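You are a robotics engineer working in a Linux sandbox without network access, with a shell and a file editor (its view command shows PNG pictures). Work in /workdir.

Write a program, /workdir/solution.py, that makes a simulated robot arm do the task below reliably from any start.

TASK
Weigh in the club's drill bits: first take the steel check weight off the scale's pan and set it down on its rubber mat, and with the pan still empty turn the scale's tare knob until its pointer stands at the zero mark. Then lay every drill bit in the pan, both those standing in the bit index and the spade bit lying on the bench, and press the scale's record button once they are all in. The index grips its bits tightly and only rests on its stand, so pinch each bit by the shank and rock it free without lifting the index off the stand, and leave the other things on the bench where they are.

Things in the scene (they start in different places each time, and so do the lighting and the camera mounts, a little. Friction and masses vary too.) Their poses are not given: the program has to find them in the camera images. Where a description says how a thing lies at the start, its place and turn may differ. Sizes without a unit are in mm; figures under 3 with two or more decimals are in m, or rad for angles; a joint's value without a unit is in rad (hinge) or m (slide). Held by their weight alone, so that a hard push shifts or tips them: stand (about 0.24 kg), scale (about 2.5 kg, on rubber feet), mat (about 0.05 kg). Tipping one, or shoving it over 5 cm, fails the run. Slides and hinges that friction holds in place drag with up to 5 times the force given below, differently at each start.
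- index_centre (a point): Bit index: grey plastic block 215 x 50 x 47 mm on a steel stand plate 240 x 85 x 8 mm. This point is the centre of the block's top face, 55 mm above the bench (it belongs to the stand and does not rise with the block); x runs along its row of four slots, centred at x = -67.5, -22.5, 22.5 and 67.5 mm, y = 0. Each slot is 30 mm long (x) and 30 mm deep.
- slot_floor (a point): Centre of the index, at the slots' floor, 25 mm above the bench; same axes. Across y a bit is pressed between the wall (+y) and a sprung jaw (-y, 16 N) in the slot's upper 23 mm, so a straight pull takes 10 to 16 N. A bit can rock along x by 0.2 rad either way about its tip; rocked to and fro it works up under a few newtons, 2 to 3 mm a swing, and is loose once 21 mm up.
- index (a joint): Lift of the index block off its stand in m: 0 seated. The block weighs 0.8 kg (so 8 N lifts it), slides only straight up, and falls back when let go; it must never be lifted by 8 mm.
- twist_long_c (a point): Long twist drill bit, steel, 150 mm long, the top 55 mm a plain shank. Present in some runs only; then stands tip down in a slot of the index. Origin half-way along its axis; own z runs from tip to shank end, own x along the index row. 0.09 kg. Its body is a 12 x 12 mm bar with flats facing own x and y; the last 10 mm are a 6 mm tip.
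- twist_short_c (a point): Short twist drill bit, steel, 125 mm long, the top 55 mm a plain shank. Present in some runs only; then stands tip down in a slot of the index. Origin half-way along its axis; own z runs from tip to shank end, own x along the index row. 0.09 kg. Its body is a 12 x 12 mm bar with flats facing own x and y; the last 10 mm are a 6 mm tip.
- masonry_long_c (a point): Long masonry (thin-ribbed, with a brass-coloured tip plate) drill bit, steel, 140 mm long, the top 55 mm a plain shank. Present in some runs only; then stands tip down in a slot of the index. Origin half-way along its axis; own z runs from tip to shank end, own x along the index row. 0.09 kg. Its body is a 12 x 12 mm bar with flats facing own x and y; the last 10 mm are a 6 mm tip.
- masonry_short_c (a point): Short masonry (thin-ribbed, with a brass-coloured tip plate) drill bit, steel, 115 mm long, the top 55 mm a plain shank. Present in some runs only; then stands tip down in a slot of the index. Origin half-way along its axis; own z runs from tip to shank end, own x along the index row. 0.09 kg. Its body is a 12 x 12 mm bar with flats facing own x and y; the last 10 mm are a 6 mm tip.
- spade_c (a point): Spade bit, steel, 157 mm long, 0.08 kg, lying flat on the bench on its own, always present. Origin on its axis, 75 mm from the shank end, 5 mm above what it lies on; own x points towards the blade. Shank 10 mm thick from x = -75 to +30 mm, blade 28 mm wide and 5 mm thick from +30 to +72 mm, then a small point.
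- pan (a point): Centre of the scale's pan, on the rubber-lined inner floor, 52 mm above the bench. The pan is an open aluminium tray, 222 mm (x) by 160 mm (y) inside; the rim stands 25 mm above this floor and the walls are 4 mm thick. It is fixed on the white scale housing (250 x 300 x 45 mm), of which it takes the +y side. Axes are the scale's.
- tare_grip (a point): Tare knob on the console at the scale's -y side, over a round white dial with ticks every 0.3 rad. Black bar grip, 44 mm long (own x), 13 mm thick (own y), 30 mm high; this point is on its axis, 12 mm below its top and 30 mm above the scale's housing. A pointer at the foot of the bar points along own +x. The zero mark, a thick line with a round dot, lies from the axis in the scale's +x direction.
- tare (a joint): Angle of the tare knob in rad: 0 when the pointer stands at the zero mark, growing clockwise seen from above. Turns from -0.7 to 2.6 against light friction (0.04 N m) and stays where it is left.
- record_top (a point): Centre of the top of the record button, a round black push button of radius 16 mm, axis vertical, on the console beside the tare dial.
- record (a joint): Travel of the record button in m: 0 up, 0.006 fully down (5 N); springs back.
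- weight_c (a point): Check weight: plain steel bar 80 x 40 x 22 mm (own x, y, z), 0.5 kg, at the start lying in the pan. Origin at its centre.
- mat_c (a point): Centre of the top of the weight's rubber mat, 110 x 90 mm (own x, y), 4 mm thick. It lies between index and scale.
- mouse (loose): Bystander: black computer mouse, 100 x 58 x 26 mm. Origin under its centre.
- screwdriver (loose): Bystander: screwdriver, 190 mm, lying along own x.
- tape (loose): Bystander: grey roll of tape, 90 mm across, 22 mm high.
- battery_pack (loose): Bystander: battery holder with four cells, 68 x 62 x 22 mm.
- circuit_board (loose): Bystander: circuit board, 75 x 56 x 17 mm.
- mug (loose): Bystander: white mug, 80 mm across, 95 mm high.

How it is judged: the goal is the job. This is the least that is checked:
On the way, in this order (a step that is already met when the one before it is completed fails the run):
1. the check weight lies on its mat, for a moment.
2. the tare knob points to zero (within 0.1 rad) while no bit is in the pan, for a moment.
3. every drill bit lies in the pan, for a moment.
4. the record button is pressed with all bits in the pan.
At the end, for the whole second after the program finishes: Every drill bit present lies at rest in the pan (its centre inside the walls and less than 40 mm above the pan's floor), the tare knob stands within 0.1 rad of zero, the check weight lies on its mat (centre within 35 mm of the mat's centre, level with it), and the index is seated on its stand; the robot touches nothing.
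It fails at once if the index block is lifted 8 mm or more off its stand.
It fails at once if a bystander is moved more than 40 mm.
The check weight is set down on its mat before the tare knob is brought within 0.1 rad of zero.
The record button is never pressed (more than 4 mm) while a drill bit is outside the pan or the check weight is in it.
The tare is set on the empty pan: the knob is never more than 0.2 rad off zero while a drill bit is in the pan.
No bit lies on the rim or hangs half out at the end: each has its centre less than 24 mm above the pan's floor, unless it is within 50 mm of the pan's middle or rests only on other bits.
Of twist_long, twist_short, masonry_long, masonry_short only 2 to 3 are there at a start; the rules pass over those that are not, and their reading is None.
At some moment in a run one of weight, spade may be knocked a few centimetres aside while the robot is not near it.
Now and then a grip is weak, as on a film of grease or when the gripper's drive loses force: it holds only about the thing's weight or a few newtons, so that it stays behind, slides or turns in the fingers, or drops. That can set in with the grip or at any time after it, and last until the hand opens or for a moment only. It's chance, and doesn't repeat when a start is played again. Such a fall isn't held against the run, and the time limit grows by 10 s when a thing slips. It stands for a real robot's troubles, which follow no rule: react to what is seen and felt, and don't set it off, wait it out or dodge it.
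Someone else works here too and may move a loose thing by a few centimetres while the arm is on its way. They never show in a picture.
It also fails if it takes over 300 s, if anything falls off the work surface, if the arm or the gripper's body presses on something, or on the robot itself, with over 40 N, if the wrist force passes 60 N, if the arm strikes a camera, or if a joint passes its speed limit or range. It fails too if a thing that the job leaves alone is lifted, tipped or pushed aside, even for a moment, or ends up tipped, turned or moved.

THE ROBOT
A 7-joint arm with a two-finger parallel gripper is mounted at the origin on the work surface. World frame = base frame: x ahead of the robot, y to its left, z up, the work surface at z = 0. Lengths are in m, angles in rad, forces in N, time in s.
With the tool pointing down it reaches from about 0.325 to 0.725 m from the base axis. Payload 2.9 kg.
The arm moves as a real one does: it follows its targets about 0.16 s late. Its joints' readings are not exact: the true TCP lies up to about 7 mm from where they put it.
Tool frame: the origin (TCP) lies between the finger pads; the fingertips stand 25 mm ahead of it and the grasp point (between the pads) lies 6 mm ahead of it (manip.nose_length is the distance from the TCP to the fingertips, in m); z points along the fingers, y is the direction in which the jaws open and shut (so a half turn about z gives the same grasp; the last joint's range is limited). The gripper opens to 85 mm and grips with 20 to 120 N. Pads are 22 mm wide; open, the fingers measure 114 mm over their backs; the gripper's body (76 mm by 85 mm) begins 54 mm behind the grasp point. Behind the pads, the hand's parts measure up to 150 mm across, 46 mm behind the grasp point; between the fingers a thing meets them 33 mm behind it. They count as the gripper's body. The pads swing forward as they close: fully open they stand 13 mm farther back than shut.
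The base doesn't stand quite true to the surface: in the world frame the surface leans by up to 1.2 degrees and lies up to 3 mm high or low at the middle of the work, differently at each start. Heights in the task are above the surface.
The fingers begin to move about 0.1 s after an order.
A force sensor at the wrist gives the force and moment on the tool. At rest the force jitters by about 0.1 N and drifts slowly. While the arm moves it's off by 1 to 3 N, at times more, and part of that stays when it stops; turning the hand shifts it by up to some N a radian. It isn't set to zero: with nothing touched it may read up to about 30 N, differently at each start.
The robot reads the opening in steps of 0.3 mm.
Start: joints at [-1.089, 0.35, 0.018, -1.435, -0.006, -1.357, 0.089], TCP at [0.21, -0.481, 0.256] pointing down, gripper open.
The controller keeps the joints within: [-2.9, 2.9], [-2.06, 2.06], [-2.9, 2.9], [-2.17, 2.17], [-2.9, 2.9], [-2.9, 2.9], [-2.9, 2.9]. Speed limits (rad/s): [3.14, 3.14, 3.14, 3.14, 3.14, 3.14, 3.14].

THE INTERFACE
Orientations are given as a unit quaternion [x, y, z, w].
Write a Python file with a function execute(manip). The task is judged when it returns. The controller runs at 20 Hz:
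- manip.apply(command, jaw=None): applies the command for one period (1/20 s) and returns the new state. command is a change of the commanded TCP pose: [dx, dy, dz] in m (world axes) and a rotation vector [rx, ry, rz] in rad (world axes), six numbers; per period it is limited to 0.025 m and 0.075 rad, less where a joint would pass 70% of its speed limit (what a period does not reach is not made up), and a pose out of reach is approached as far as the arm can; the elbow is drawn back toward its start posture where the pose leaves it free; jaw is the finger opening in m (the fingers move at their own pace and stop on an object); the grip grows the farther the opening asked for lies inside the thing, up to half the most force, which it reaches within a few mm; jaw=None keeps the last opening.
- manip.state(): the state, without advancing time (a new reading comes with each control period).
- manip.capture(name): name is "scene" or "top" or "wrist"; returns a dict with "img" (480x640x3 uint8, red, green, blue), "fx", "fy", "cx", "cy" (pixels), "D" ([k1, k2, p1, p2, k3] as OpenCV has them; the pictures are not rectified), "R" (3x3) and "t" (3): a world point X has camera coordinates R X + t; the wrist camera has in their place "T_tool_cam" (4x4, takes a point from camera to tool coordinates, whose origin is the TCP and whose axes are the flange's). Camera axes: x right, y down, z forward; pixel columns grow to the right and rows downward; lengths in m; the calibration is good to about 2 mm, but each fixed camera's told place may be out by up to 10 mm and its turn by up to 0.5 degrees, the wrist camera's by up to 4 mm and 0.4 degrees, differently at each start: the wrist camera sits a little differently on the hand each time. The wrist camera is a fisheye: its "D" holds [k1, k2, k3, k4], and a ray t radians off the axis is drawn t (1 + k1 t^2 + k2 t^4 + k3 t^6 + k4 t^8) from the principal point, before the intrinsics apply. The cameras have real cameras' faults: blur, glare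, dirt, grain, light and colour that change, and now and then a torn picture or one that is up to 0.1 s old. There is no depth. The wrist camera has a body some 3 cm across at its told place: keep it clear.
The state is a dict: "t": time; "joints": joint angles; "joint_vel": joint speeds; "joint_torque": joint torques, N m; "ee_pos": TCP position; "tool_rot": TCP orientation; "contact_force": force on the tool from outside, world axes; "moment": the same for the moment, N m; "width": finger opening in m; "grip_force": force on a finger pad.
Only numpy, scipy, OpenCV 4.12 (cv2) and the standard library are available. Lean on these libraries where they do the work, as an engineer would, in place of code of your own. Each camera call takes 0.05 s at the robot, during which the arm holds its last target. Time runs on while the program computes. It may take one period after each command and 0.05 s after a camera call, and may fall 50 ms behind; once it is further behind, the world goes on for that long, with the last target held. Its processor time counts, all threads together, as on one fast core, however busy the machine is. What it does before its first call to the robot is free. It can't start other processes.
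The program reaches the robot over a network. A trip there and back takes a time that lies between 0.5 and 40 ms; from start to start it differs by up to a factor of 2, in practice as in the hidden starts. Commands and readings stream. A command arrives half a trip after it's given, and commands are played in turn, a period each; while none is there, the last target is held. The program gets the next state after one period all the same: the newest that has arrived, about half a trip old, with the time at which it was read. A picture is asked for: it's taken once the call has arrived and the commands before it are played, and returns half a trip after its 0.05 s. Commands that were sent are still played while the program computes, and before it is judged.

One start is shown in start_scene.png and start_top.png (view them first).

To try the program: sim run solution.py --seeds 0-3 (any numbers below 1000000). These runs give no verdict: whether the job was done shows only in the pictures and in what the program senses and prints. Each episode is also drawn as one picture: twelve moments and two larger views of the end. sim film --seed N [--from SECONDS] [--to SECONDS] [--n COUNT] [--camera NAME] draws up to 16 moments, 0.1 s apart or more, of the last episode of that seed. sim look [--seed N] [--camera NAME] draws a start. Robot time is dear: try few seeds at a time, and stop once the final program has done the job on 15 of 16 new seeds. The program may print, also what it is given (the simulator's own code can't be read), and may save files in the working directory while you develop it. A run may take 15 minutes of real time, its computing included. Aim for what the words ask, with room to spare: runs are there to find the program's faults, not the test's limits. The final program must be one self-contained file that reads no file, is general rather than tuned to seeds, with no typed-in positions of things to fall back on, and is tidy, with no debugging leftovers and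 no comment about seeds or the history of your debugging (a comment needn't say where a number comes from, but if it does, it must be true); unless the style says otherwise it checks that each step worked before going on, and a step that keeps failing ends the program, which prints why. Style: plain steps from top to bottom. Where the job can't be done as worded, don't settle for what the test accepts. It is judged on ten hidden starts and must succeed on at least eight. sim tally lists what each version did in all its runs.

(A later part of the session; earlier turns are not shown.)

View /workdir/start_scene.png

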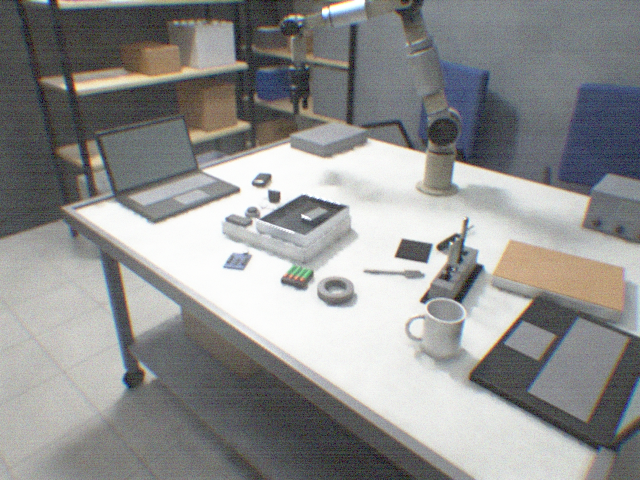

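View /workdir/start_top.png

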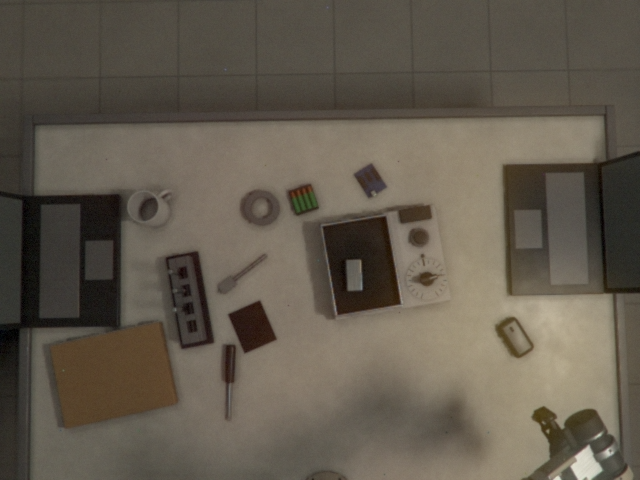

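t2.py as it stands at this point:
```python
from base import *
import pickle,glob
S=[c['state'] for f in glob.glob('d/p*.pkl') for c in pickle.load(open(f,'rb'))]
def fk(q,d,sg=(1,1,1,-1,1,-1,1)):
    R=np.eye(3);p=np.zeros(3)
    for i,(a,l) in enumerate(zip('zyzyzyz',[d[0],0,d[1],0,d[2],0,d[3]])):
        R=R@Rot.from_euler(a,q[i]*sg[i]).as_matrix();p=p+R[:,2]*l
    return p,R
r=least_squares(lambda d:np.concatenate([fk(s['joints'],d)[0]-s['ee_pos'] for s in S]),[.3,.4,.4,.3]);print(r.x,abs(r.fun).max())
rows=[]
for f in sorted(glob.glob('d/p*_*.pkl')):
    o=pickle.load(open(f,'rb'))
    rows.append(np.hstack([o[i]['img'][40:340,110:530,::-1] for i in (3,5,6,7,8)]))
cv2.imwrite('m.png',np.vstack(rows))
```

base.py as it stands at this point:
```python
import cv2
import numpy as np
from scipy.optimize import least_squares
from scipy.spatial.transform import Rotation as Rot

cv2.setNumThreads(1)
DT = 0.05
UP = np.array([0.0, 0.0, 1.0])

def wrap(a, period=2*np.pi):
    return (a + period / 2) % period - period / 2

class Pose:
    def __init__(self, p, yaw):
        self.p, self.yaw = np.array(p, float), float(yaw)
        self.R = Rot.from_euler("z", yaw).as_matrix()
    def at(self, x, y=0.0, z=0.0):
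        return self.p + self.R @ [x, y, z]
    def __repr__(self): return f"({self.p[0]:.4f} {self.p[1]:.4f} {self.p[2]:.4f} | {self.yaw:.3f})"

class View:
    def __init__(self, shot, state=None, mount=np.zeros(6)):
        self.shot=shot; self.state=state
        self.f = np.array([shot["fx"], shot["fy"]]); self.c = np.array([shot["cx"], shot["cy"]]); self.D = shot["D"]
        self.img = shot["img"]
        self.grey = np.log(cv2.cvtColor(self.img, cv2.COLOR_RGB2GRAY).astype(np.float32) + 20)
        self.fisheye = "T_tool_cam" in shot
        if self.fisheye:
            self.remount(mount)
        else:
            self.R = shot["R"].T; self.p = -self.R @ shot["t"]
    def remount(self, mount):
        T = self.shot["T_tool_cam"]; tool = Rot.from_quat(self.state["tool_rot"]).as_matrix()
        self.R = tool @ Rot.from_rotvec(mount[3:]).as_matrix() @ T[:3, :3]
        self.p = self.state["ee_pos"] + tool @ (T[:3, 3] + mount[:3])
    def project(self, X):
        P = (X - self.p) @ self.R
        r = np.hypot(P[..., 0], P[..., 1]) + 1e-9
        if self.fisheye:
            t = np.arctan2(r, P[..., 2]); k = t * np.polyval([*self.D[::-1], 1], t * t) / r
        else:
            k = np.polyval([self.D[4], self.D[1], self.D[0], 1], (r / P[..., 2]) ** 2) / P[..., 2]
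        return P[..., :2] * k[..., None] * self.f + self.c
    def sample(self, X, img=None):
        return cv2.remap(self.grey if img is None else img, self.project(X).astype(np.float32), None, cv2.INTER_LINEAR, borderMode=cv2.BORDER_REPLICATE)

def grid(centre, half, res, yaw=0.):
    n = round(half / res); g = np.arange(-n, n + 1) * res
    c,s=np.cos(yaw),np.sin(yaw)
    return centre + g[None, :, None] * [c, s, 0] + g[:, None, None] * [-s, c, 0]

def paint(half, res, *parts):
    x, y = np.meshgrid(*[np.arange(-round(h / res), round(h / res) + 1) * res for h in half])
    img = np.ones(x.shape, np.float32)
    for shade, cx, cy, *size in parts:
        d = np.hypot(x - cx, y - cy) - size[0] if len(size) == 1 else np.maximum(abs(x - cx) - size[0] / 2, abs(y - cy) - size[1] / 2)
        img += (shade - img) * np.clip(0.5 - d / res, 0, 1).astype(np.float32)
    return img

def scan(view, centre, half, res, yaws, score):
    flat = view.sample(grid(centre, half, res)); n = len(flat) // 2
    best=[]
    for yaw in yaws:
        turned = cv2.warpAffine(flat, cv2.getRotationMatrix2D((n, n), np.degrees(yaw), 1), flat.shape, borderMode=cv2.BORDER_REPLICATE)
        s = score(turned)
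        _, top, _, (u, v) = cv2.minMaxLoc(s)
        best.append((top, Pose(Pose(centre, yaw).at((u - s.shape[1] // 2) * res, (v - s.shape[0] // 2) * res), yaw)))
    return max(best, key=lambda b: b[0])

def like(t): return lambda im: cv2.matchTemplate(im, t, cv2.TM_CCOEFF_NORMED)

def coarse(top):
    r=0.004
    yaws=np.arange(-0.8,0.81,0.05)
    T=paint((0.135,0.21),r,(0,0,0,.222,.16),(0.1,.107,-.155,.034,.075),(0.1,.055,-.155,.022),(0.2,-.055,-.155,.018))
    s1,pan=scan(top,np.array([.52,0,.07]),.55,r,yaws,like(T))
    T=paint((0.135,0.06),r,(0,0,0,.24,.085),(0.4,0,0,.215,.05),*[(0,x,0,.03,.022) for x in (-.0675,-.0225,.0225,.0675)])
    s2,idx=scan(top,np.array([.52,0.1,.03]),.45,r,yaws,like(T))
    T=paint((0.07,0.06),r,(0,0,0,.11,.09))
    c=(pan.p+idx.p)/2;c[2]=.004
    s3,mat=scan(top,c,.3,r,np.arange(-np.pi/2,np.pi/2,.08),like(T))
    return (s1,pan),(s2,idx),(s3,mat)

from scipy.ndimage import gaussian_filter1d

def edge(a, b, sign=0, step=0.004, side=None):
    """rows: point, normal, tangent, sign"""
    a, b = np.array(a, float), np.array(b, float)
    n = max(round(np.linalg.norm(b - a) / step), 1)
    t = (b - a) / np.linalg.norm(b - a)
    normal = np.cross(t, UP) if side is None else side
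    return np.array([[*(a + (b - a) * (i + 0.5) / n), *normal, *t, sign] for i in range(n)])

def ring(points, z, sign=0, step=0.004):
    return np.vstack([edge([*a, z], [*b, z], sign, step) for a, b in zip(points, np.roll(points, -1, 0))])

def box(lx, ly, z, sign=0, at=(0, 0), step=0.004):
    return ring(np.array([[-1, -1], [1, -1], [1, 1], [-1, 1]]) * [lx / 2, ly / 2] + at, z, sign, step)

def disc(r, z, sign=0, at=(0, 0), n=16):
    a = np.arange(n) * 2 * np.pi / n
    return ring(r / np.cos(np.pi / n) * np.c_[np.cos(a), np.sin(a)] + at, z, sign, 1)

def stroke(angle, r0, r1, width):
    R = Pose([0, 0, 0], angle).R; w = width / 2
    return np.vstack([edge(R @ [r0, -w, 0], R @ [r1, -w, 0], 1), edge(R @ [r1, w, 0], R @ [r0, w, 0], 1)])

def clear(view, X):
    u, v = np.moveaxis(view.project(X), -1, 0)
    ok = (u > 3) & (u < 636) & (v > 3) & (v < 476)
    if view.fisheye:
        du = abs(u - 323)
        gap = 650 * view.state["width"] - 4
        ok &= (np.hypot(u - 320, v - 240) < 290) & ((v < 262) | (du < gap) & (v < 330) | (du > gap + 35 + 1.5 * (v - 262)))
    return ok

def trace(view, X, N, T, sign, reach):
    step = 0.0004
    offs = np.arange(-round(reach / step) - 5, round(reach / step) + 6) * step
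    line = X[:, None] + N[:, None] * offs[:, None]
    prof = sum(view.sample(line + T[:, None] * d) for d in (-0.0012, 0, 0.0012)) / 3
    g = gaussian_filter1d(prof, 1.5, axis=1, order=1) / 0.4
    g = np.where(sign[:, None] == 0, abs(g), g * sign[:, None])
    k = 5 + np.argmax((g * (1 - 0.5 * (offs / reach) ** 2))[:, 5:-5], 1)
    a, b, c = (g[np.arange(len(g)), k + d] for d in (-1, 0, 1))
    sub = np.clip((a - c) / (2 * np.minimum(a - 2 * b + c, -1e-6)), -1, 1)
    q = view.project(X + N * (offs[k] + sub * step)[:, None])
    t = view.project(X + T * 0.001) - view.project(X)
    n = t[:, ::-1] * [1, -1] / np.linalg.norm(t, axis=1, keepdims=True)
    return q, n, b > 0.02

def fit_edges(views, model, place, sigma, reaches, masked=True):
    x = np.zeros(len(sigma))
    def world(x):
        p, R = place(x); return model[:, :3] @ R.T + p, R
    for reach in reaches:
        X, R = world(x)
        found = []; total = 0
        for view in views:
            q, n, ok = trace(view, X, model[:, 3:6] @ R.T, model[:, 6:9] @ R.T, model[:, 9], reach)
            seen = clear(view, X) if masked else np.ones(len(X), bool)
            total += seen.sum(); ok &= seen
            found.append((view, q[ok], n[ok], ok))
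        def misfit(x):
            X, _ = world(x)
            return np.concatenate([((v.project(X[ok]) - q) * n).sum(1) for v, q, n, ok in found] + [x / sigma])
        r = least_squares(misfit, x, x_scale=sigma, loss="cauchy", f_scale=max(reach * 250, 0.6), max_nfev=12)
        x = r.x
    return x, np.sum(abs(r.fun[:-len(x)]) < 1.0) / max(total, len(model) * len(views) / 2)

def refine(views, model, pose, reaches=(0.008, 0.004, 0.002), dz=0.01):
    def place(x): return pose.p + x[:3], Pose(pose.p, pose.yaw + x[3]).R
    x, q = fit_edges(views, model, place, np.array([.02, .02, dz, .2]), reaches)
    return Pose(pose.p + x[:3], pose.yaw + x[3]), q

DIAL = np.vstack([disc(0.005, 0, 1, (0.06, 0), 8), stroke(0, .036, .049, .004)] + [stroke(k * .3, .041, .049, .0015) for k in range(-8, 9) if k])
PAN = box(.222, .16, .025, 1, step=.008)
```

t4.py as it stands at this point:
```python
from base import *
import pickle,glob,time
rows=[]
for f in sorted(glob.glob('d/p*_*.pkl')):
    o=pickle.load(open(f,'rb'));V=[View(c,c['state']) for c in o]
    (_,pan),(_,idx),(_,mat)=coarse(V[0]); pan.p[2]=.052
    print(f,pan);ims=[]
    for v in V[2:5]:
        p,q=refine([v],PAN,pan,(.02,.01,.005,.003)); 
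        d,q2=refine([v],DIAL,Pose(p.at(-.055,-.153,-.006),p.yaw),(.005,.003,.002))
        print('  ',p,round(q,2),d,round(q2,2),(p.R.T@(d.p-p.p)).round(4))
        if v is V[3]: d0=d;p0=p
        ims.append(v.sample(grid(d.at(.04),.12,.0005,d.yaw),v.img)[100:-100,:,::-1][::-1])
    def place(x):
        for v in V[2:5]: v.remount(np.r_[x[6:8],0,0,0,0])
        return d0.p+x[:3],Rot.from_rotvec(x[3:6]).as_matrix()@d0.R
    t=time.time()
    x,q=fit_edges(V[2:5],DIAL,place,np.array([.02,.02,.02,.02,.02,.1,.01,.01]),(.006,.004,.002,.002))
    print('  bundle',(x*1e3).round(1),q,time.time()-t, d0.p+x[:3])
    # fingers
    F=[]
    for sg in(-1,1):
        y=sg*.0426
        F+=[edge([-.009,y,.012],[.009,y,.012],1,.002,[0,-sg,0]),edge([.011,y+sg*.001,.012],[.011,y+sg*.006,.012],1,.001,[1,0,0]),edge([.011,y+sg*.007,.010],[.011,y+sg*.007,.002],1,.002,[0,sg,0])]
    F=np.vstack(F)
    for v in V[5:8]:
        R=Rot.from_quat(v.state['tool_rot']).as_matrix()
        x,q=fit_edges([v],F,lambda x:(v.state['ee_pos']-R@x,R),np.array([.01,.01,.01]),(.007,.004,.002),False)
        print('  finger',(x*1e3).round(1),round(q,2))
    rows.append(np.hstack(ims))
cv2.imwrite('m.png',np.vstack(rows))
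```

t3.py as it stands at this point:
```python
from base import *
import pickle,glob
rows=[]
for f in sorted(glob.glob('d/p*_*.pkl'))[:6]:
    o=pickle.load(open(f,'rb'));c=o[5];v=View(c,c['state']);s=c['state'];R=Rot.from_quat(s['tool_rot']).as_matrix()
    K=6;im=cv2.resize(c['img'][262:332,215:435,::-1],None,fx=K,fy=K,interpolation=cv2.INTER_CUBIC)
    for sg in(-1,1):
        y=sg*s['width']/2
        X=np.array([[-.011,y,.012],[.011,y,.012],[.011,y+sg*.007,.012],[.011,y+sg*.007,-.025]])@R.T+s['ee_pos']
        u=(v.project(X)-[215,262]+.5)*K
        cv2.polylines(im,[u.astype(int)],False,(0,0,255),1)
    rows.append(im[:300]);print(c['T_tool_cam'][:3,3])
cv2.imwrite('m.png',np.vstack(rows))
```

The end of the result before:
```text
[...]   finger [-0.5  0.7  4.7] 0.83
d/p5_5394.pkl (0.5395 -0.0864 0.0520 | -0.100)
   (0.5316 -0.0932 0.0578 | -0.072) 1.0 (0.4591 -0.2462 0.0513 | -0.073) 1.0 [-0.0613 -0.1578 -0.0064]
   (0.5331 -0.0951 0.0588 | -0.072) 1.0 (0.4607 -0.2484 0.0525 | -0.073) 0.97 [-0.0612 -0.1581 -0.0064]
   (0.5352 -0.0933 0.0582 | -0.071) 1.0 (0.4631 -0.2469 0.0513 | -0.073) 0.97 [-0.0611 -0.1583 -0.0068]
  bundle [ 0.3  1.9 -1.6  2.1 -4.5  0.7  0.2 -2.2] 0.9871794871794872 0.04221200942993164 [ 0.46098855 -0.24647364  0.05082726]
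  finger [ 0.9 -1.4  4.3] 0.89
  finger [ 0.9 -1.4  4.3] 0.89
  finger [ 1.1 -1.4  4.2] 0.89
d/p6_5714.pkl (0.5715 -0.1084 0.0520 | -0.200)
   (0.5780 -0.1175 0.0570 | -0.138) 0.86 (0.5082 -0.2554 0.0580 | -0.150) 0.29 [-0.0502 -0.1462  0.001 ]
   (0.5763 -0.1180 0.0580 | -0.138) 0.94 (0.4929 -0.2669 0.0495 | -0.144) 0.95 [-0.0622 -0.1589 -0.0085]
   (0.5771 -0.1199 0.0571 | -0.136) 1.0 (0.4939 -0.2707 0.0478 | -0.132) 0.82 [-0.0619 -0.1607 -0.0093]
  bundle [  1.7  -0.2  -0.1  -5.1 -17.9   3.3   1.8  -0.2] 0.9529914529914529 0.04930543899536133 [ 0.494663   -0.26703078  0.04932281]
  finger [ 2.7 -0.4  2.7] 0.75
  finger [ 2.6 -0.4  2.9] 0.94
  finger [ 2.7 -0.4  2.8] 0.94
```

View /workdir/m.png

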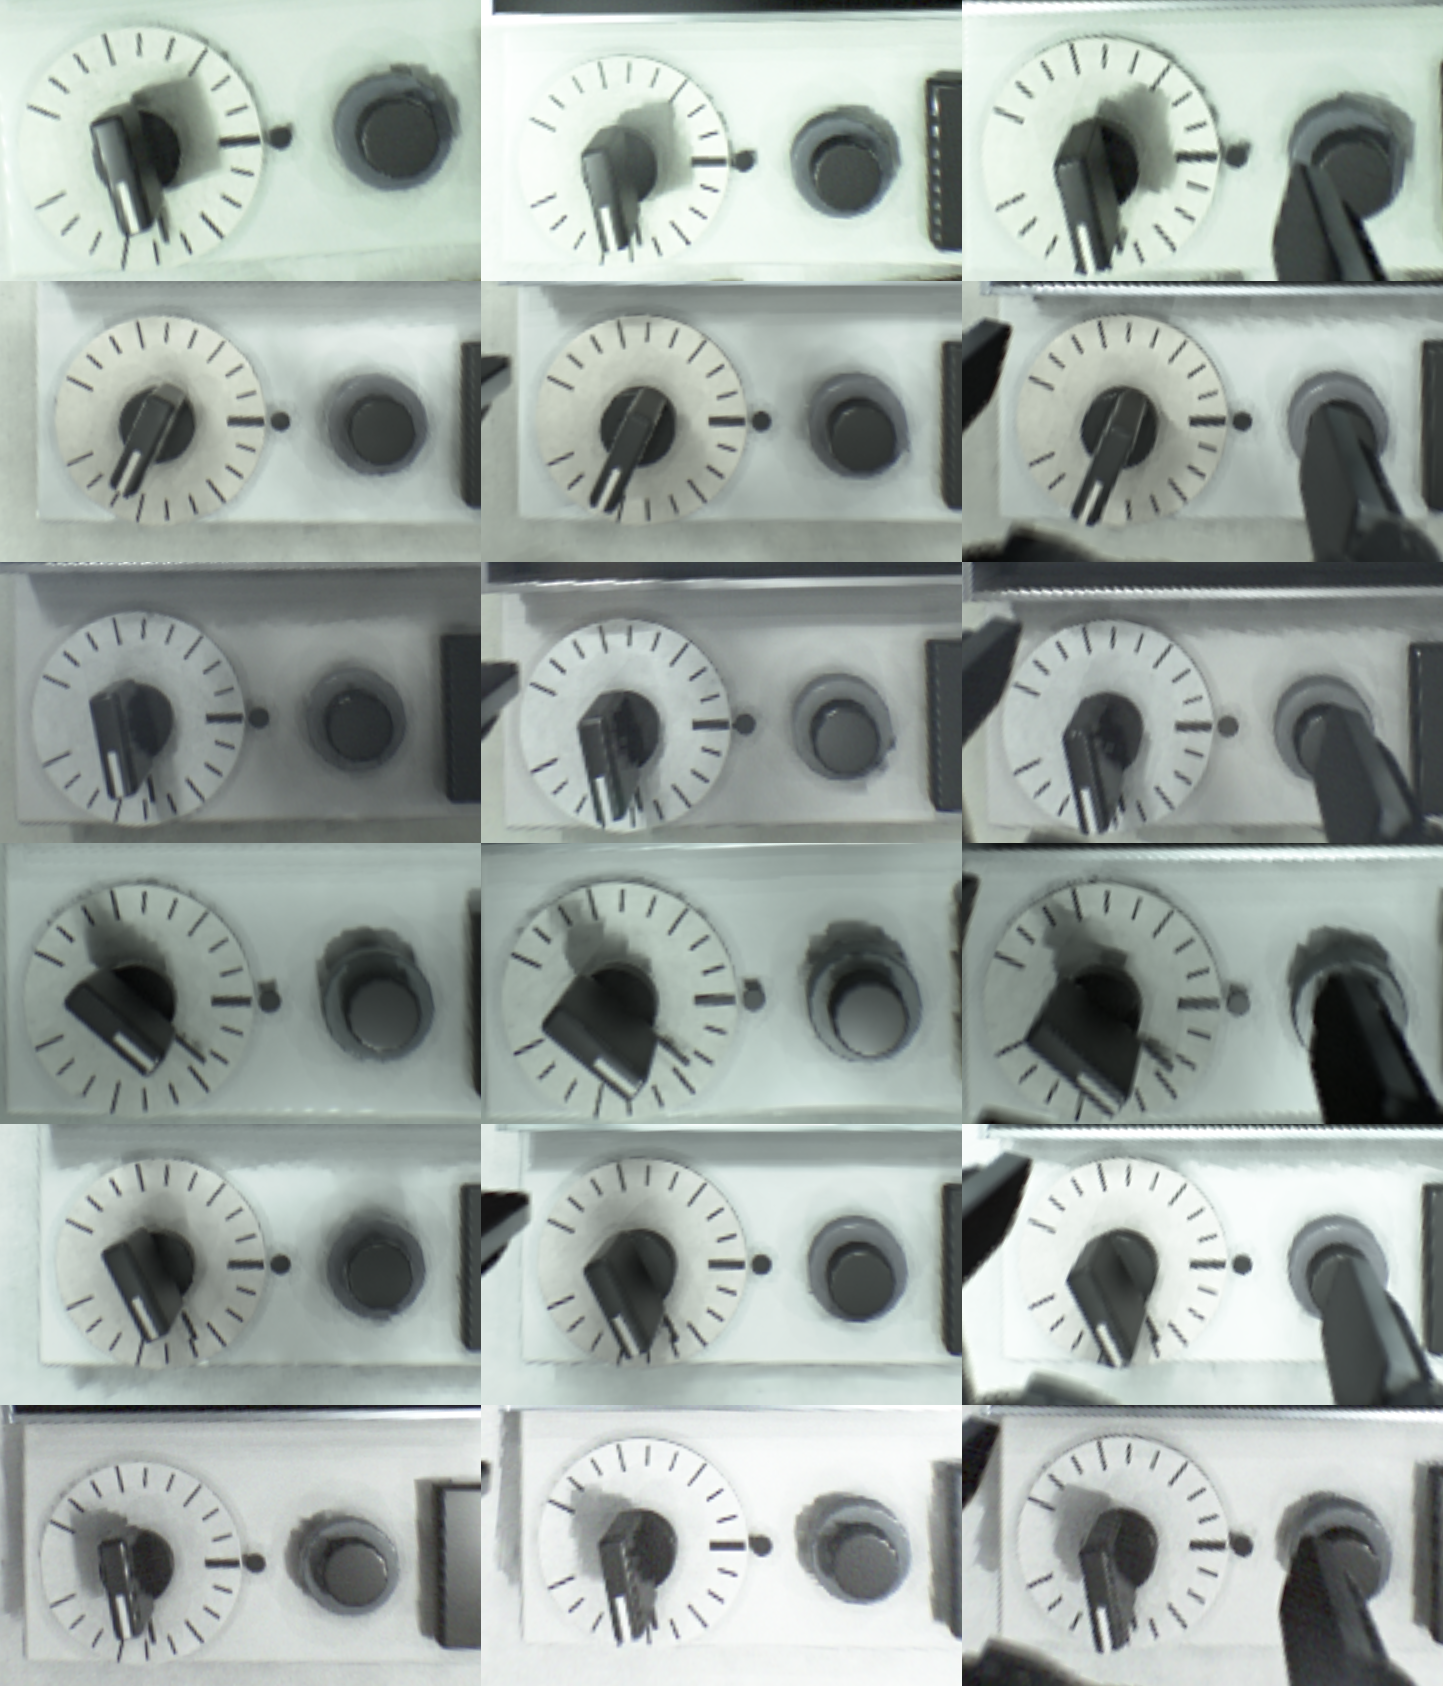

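```bash
cd /workdir; sed -i 's/p.at(-.055,-.153,-.006)/p.at(-.061,-.158,-.006)/' t4.py
python3 - <<'E'
s=open('base.py').read()
s=s.replace("prof = sum(view.sample(line + T[:, None] * d) for d in (-0.0012, 0, 0.0012)) / 3","prof = sum(np.exp(view.sample(line + T[:, None] * d)) for d in (-0.0012, 0, 0.0012))\n    prof /= prof.mean(1, keepdims=True)")
open('base.py','w').write(s)
E
python3 t4.py
```

View /workdir/m.png

```text
d/p1_5076.pkl (0.5077 -0.2220 0.0520 | -0.200)
   (0.5212 -0.2206 0.0532 | -0.161) 0.96 (0.4356 -0.3655 0.0474 | -0.166) 1.0 [-0.0613 -0.1567 -0.0058]
   (0.5190 -0.2232 0.0535 | -0.160) 0.91 (0.4334 -0.3686 0.0487 | -0.166) 0.99 [-0.0612 -0.1572 -0.0047]
   (0.5220 -0.2265 0.0534 | -0.162) 0.86 (0.4372 -0.3704 0.0505 | -0.168) 0.95 [-0.0605 -0.1558 -0.0029]
  bundle [  3.2  -0.3  -1.9 -14.4 -14.9   3.3   3.4  -1.2] 0.9786324786324786 0.05750298500061035 [ 0.43660524 -0.36885846  0.04681851]
  finger [ 4.1 -0.7  0.8] 1.0
  finger [ 4.1 -0.7  0.6] 1.0
  finger [ 4.2 -0.7  0.6] 1.0
d/p2_5729.pkl (0.5730 -0.1675 0.0520 | 0.100)
   (0.5857 -0.1697 0.0556 | 0.086) 1.0 (0.5387 -0.3311 0.0481 | 0.089) 1.0 [-0.0607 -0.1569 -0.0075]
   (0.5800 -0.1675 0.0565 | 0.090) 1.0 (0.5336 -0.3301 0.0486 | 0.091) 0.97 [-0.0608 -0.1577 -0.008 ]
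   (0.5783 -0.1736 0.0555 | 0.088) 1.0 (0.5320 -0.3363 0.0487 | 0.089) 0.95 [-0.0604 -0.158  -0.0068]
  bundle [ 2.5 -3.7  0.8  5.9  2.1 -2.2  2.2  3.7] 0.9743589743589743 0.0589289665222168 [ 0.53605558 -0.33374613  0.04939151]
  finger [ 3.1  3.2 -0.2] 0.83
  finger [ 3.2  3.2 -0.1] 0.75
  finger [ 3.4  3.2 -0.2] 0.78
d/p3_4816.pkl (0.4817 -0.1196 0.0520 | -0.150)
   (0.4759 -0.1260 0.0586 | -0.150) 1.0 (0.3917 -0.2730 0.0534 | -0.152) 1.0 [-0.0612 -0.1579 -0.0052]
   (0.4772 -0.1263 0.0597 | -0.147) 1.0 (0.3934 -0.2737 0.0542 | -0.151) 0.96 [-0.0613 -0.1581 -0.0055]
   (0.4780 -0.1261 0.0593 | -0.146) 1.0 (0.3945 -0.2736 0.0536 | -0.150) 0.95 [-0.0612 -0.1581 -0.0057]
  bundle [-0.1  0.9 -0.3 -8.3 -1.4  1.3 -0.  -1.3] 0.9699570815450643 0.04248642921447754 [ 0.39329415 -0.27279571  0.0538063 ]
  finger [ 1.  -1.   2.6] 0.86
  finger [ 1.  -1.   2.6] 0.86
  finger [ 1.4 -1.3  1.9] 0.78
d/p4_5803.pkl (0.5803 -0.0751 0.0520 | -0.050)
   (0.5880 -0.0844 0.0611 | -0.039) 0.82 (0.5199 -0.2393 0.0532 | -0.044) 1.0 [-0.062  -0.1574 -0.0079]
   (0.5879 -0.0814 0.0612 | -0.038) 0.91 (0.5203 -0.2364 0.0545 | -0.043) 0.97 [-0.0617 -0.1575 -0.0067]
   (0.5857 -0.0815 0.0606 | -0.035) 0.98 (0.5184 -0.2364 0.0549 | -0.043) 0.96 [-0.0618 -0.1571 -0.0057]
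  bundle [ -1.5  -1.6  -0.8 -10.3 -20.7   3.5  -1.1   1.1] 0.9829059829059829 0.04659557342529297 [ 0.51886681 -0.23805474  0.05377021]
  finger [-0.4  0.9  4. ] 0.83
  finger [-0.2  0.9  4.1] 0.75
  finger [-0.3  0.9  4. ] 0.81
d/p5_5394.pkl (0.5395 -0.0864 0.0520 | -0.100)
   (0.5315 -0.0935 0.0585 | -0.072) 1.0 (0.4592 -0.2461 0.0517 | -0.073) 1.0 [-0.0612 -0.1574 -0.0069]
   (0.5332 -0.0952 0.0596 | -0.072) 1.0 (0.4608 -0.2482 0.0529 | -0.073) 0.97 [-0.0613 -0.1578 -0.0067]
   (0.5352 -0.0934 0.0588 | -0.071) 1.0 (0.4631 -0.2469 0.0513 | -0.073) 0.96 [-0.0611 -0.1582 -0.0076]
  bundle [ 0.2  1.8 -1.7  1.3 -3.5  0.9  0.2 -2.2] 0.9786324786324786 0.04636859893798828 [ 0.46104522 -0.24633115  0.05115065]
  finger [ 1.1 -1.4  3.4] 0.89
  finger [ 0.1 -1.5  3.3] 0.75
  finger [ 1.2 -1.4  3.4] 0.89
d/p6_5714.pkl (0.5715 -0.1084 0.0520 | -0.200)
   (0.5780 -0.1178 0.0578 | -0.139) 0.89 (0.4945 -0.2652 0.0497 | -0.143) 0.99 [-0.0623 -0.1575 -0.0081]
   (0.5763 -0.1181 0.0587 | -0.137) 0.93 (0.4930 -0.2666 0.0499 | -0.144) 0.96 [-0.0622 -0.1585 -0.0088]
   (0.5771 -0.1199 0.0579 | -0.137) 0.99 (0.4943 -0.2685 0.0504 | -0.143) 0.94 [-0.0618 -0.1585 -0.0075]
  bundle [  1.7  -0.2  -0.2  -6.3 -17.1   3.6   1.7  -0.2] 0.9572649572649573 0.045575618743896484 [ 0.49476361 -0.26683649  0.04976243]
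  finger [ 2.8 -0.4  2.1] 0.64
  finger [ 2.7 -0.3  2.3] 0.89
  finger [ 2.7 -0.4  2.2] 0.83
```

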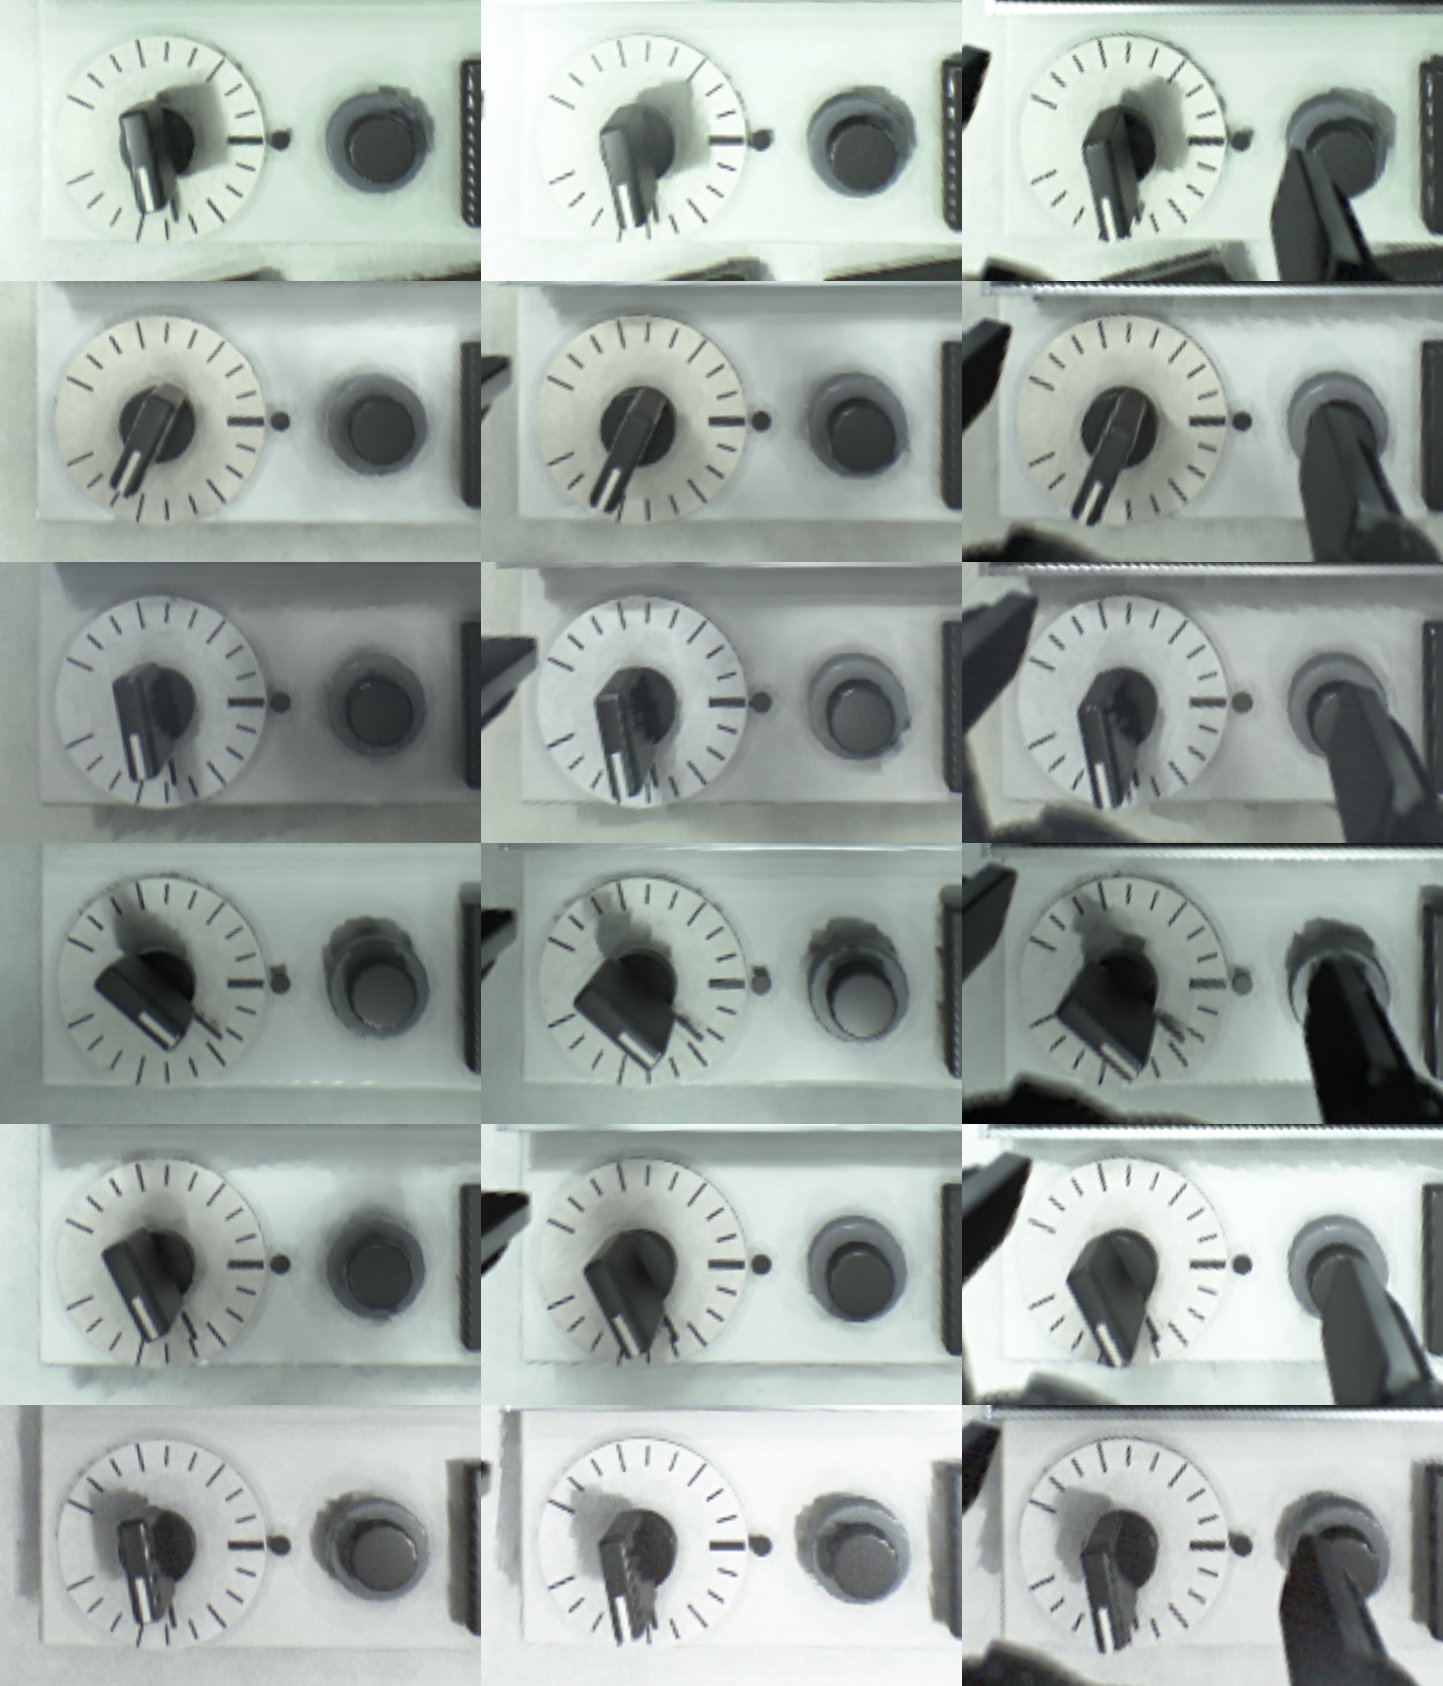

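```bash
cd /workdir; cat >> base.py <<'E'
SLOTS=(-.0675,-.0225,.0225,.0675)
def fingers():
    F=[]
    for sg in(-1,1):
        y=sg*.0426
        F+=[edge([-.009,y,.011],[.009,y,.011],1,.002,[0,-sg,0]),edge([.0105,y+sg*.001,.011],[.0105,y+sg*.006,.011],1,.001,[1,0,0]),edge([.0105,y+sg*.007,.009],[.0105,y+sg*.007,.002],1,.002,[0,sg,0])]
    return np.vstack(F)
INDEX=np.vstack([box(.24,.085,-.047,1,step=.008),box(.215,.05,0,0,step=.008)]+[edge([x+s*.015,-s*.010,0],[x+s*.015,s*.004,0],1,.003) for x in SLOTS for s in (-1,1)])
def load(f):
    import pickle
    o=pickle.load(open(f,'rb'));V=[View(c,c['state']) for c in o]
    v=V[7];R=Rot.from_quat(v.state['tool_rot']).as_matrix()
    x,q=fit_edges([v],fingers(),lambda x:(v.state['ee_pos']-R@x,R),np.array([.01,.01,.01]),(.007,.004,.002),False)
    for v in V[2:]: v.remount(np.r_[x,0,0,0])
    return V
E
cat > t5.py <<'E'
from base import *
import pickle,glob,time
rows=[]
for f in sorted(glob.glob('d/p*_*.pkl')):
    V=load(f)
    (_,pan),(_,idx),(_,mat)=coarse(V[0]); idx.p[2]=.055
    p,q=refine([V[7]],INDEX,idx,(.02,.01,.005,.003));print(f,idx,p,q)
    p,q=refine(V[6:9],INDEX,p,(.004,.002));print('   ',p,q,refine([V[6]],INDEX,p,(.004,.002)),refine([V[8]],INDEX,p,(.004,.002)))
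    ims=[V[7].sample(grid(p.p,.13,.0005,p.yaw),V[7].img)[110:-111,:,::-1][::-1]]
    x,z=np.meshgrid(np.arange(-260,261)*.0005,.14-np.arange(300)*.0005)
    for v in (V[6],V[8]):
        im=v.sample(p.p+x[...,None]*p.R[:,0]+z[...,None]*UP,v.img)[...,::-1].copy()
        for s in SLOTS:
            for h in (.085,.095,.11,.12): cv2.circle(im,(int(260+s*2000),int((.14-h)*2000)),1,(0,0,255),-1)
        ims.append(im)
    rows.append(np.hstack(ims))
cv2.imwrite('m.png',np.vstack(rows))
E
python3 t5.py
```

View /workdir/m.png

```text
d/p1_5076.pkl (0.5869 0.2193 0.0550 | 0.150) (0.6061 0.2271 0.0559 | 0.146) 0.8351063829787234
    (0.6061 0.2271 0.0526 | 0.146) 0.7553191489361702 ((0.6065 0.2252 0.0557 | 0.153), np.float64(0.8351063829787234)) ((0.6051 0.2299 0.0564 | 0.134), np.float64(0.8670212765957447))
d/p2_5729.pkl (0.5287 0.2834 0.0550 | 0.150) (0.5336 0.2881 0.0647 | 0.182) 0.7127659574468085
    (0.5337 0.2878 0.0624 | 0.185) 0.723404255319149 ((0.5340 0.2861 0.0651 | 0.182), np.float64(0.7659574468085106)) ((0.5331 0.2900 0.0643 | 0.174), np.float64(0.723404255319149))
d/p3_4816.pkl (0.5593 0.3090 0.0550 | 0.100) (0.5530 0.3153 0.0586 | 0.113) 0.7712765957446809
    (0.5526 0.3156 0.0578 | 0.115) 0.7198581560283688 ((0.5524 0.3149 0.0599 | 0.118), np.float64(0.7712765957446809)) ((0.5523 0.3174 0.0575 | 0.110), np.float64(0.723404255319149))
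d/p4_5803.pkl (0.5700 0.3062 0.0550 | -0.200) (0.5727 0.3036 0.0576 | -0.215) 0.7074468085106383
    (0.5723 0.3042 0.0575 | -0.216) 0.7039007092198581 ((0.5719 0.3038 0.0597 | -0.207), np.float64(0.7074468085106383)) ((0.5722 0.3056 0.0585 | -0.226), np.float64(0.7446808510638298))
d/p5_5394.pkl (0.6288 0.3147 0.0550 | -0.200) (0.6291 0.3254 0.0620 | -0.205) 0.7127659574468085
    (0.6290 0.3251 0.0598 | -0.203) 0.7198581560283688 ((0.6297 0.3231 0.0629 | -0.206), np.float64(0.7712765957446809)) ((0.6287 0.3270 0.0621 | -0.205), np.float64(0.7659574468085106))
d/p6_5714.pkl (0.3922 0.2538 0.0550 | 0.050) (0.4018 0.2555 0.0558 | 0.013) 0.7287234042553191
    (0.4020 0.2554 0.0534 | 0.009) 0.6365248226950354 ((0.4031 0.2517 0.0567 | 0.019), np.float64(0.7606382978723404)) ((0.4010 0.2573 0.0561 | 0.009), np.float64(0.8404255319148937))
```

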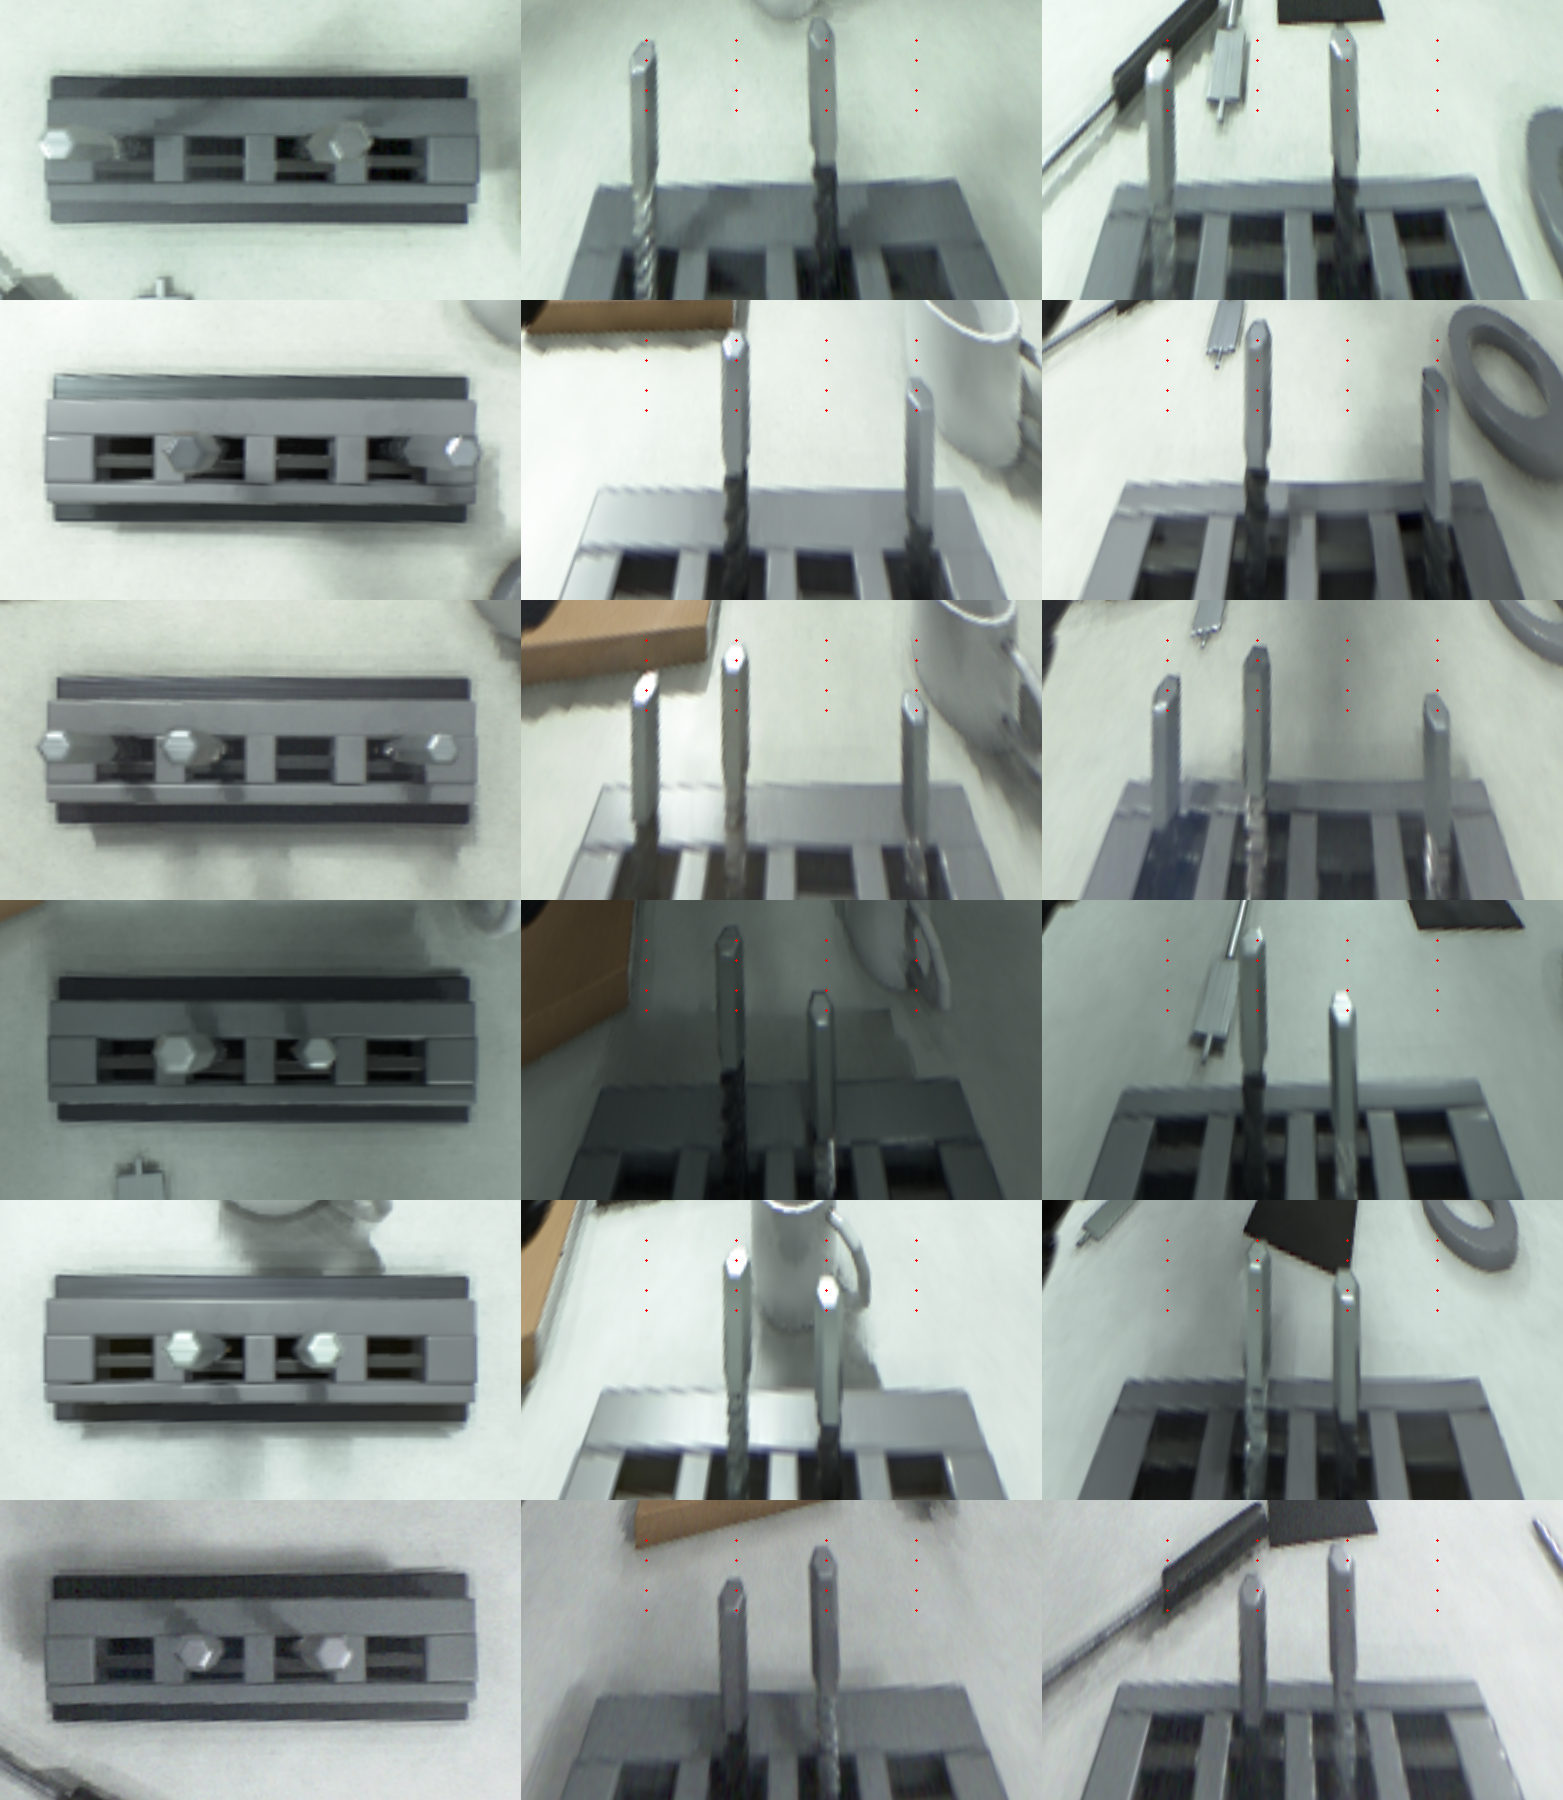

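```bash
cd /workdir; cat > t2.py <<'E'
from base import *
import pickle,glob,itertools
S=[c['state'] for f in glob.glob('d/p*.pkl') for c in pickle.load(open(f,'rb'))]
def lin(q,sg):
    R=np.eye(3);A=[]
    for i,a in enumerate('zyzyzyz'):
        R=R@Rot.from_euler(a,q[i]*sg[i]).as_matrix();A.append(R)
    return A
for sg in itertools.product([1,-1],repeat=3):
    sg=(1,1,sg[0],-1,sg[1],-1,sg[2])
    As=[lin(s['joints'],sg) for s in S]
    M=np.vstack([np.c_[UP,A[0][:,0],A[2][:,2],A[2][:,0],A[4][:,2],A[3][:,0],A[6][:,2],A[5][:,0],A[0][:,1],A[2][:,1],A[4][:,1]] for A in As]);b=np.concatenate([s['ee_pos'] for s in S])
    x=np.linalg.lstsq(M,b,rcond=None)[0];print(sg,x.round(4),abs(M@x-b).max().round(5), max(np.linalg.norm(A[6][:,2]-Rot.from_quat(s['tool_rot']).as_matrix()[:,2]) for A,s in zip(As,S)))
E
python3 t2.py
```

```text
(1, 1, 1, -1, 1, -1, 1) [ 0.2278 -0.      0.4239 -0.      0.3853  0.      0.2878  0.      0.0656
 -0.057  -0.0527] 0.0 6.972134865118959e-16
(1, 1, 1, -1, 1, -1, -1) [ 0.2278 -0.      0.4239 -0.      0.3853  0.      0.2878  0.      0.0656
 -0.057  -0.0527] 0.0 6.972134865118959e-16
(1, 1, 1, -1, -1, -1, 1) [ 0.0031 -0.0243  0.4041 -0.0083  0.3638 -0.0498  0.1047 -0.0457  0.0419
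 -0.2285  0.1325] 0.09713 0.7156257614915901
(1, 1, 1, -1, -1, -1, -1) [ 0.0031 -0.0243  0.4041 -0.0083  0.3638 -0.0498  0.1047 -0.0457  0.0419
 -0.2285  0.1325] 0.09713 0.7156257614915901
(1, 1, -1, -1, 1, -1, 1) [-0.0661  0.6326  0.3757 -0.1144  0.0941 -0.01    0.0883  0.2475 -0.1262
  0.2454 -0.1353] 0.13071 0.4913073141740887
(1, 1, -1, -1, 1, -1, -1) [-0.0661  0.6326  0.3757 -0.1144  0.0941 -0.01    0.0883  0.2475 -0.1262
  0.2454 -0.1353] 0.13071 0.4913073141740887
(1, 1, -1, -1, -1, -1, 1) [-0.1219  0.5802  0.3312 -0.1816  0.0443 -0.0097  0.0281  0.067  -0.1049
 -0.0748  0.1542] 0.13521 0.8286940745779705
(1, 1, -1, -1, -1, -1, -1) [-0.1219  0.5802  0.3312 -0.1816  0.0443 -0.0097  0.0281  0.067  -0.1049
 -0.0748  0.1542] 0.13521 0.8286940745779705
```

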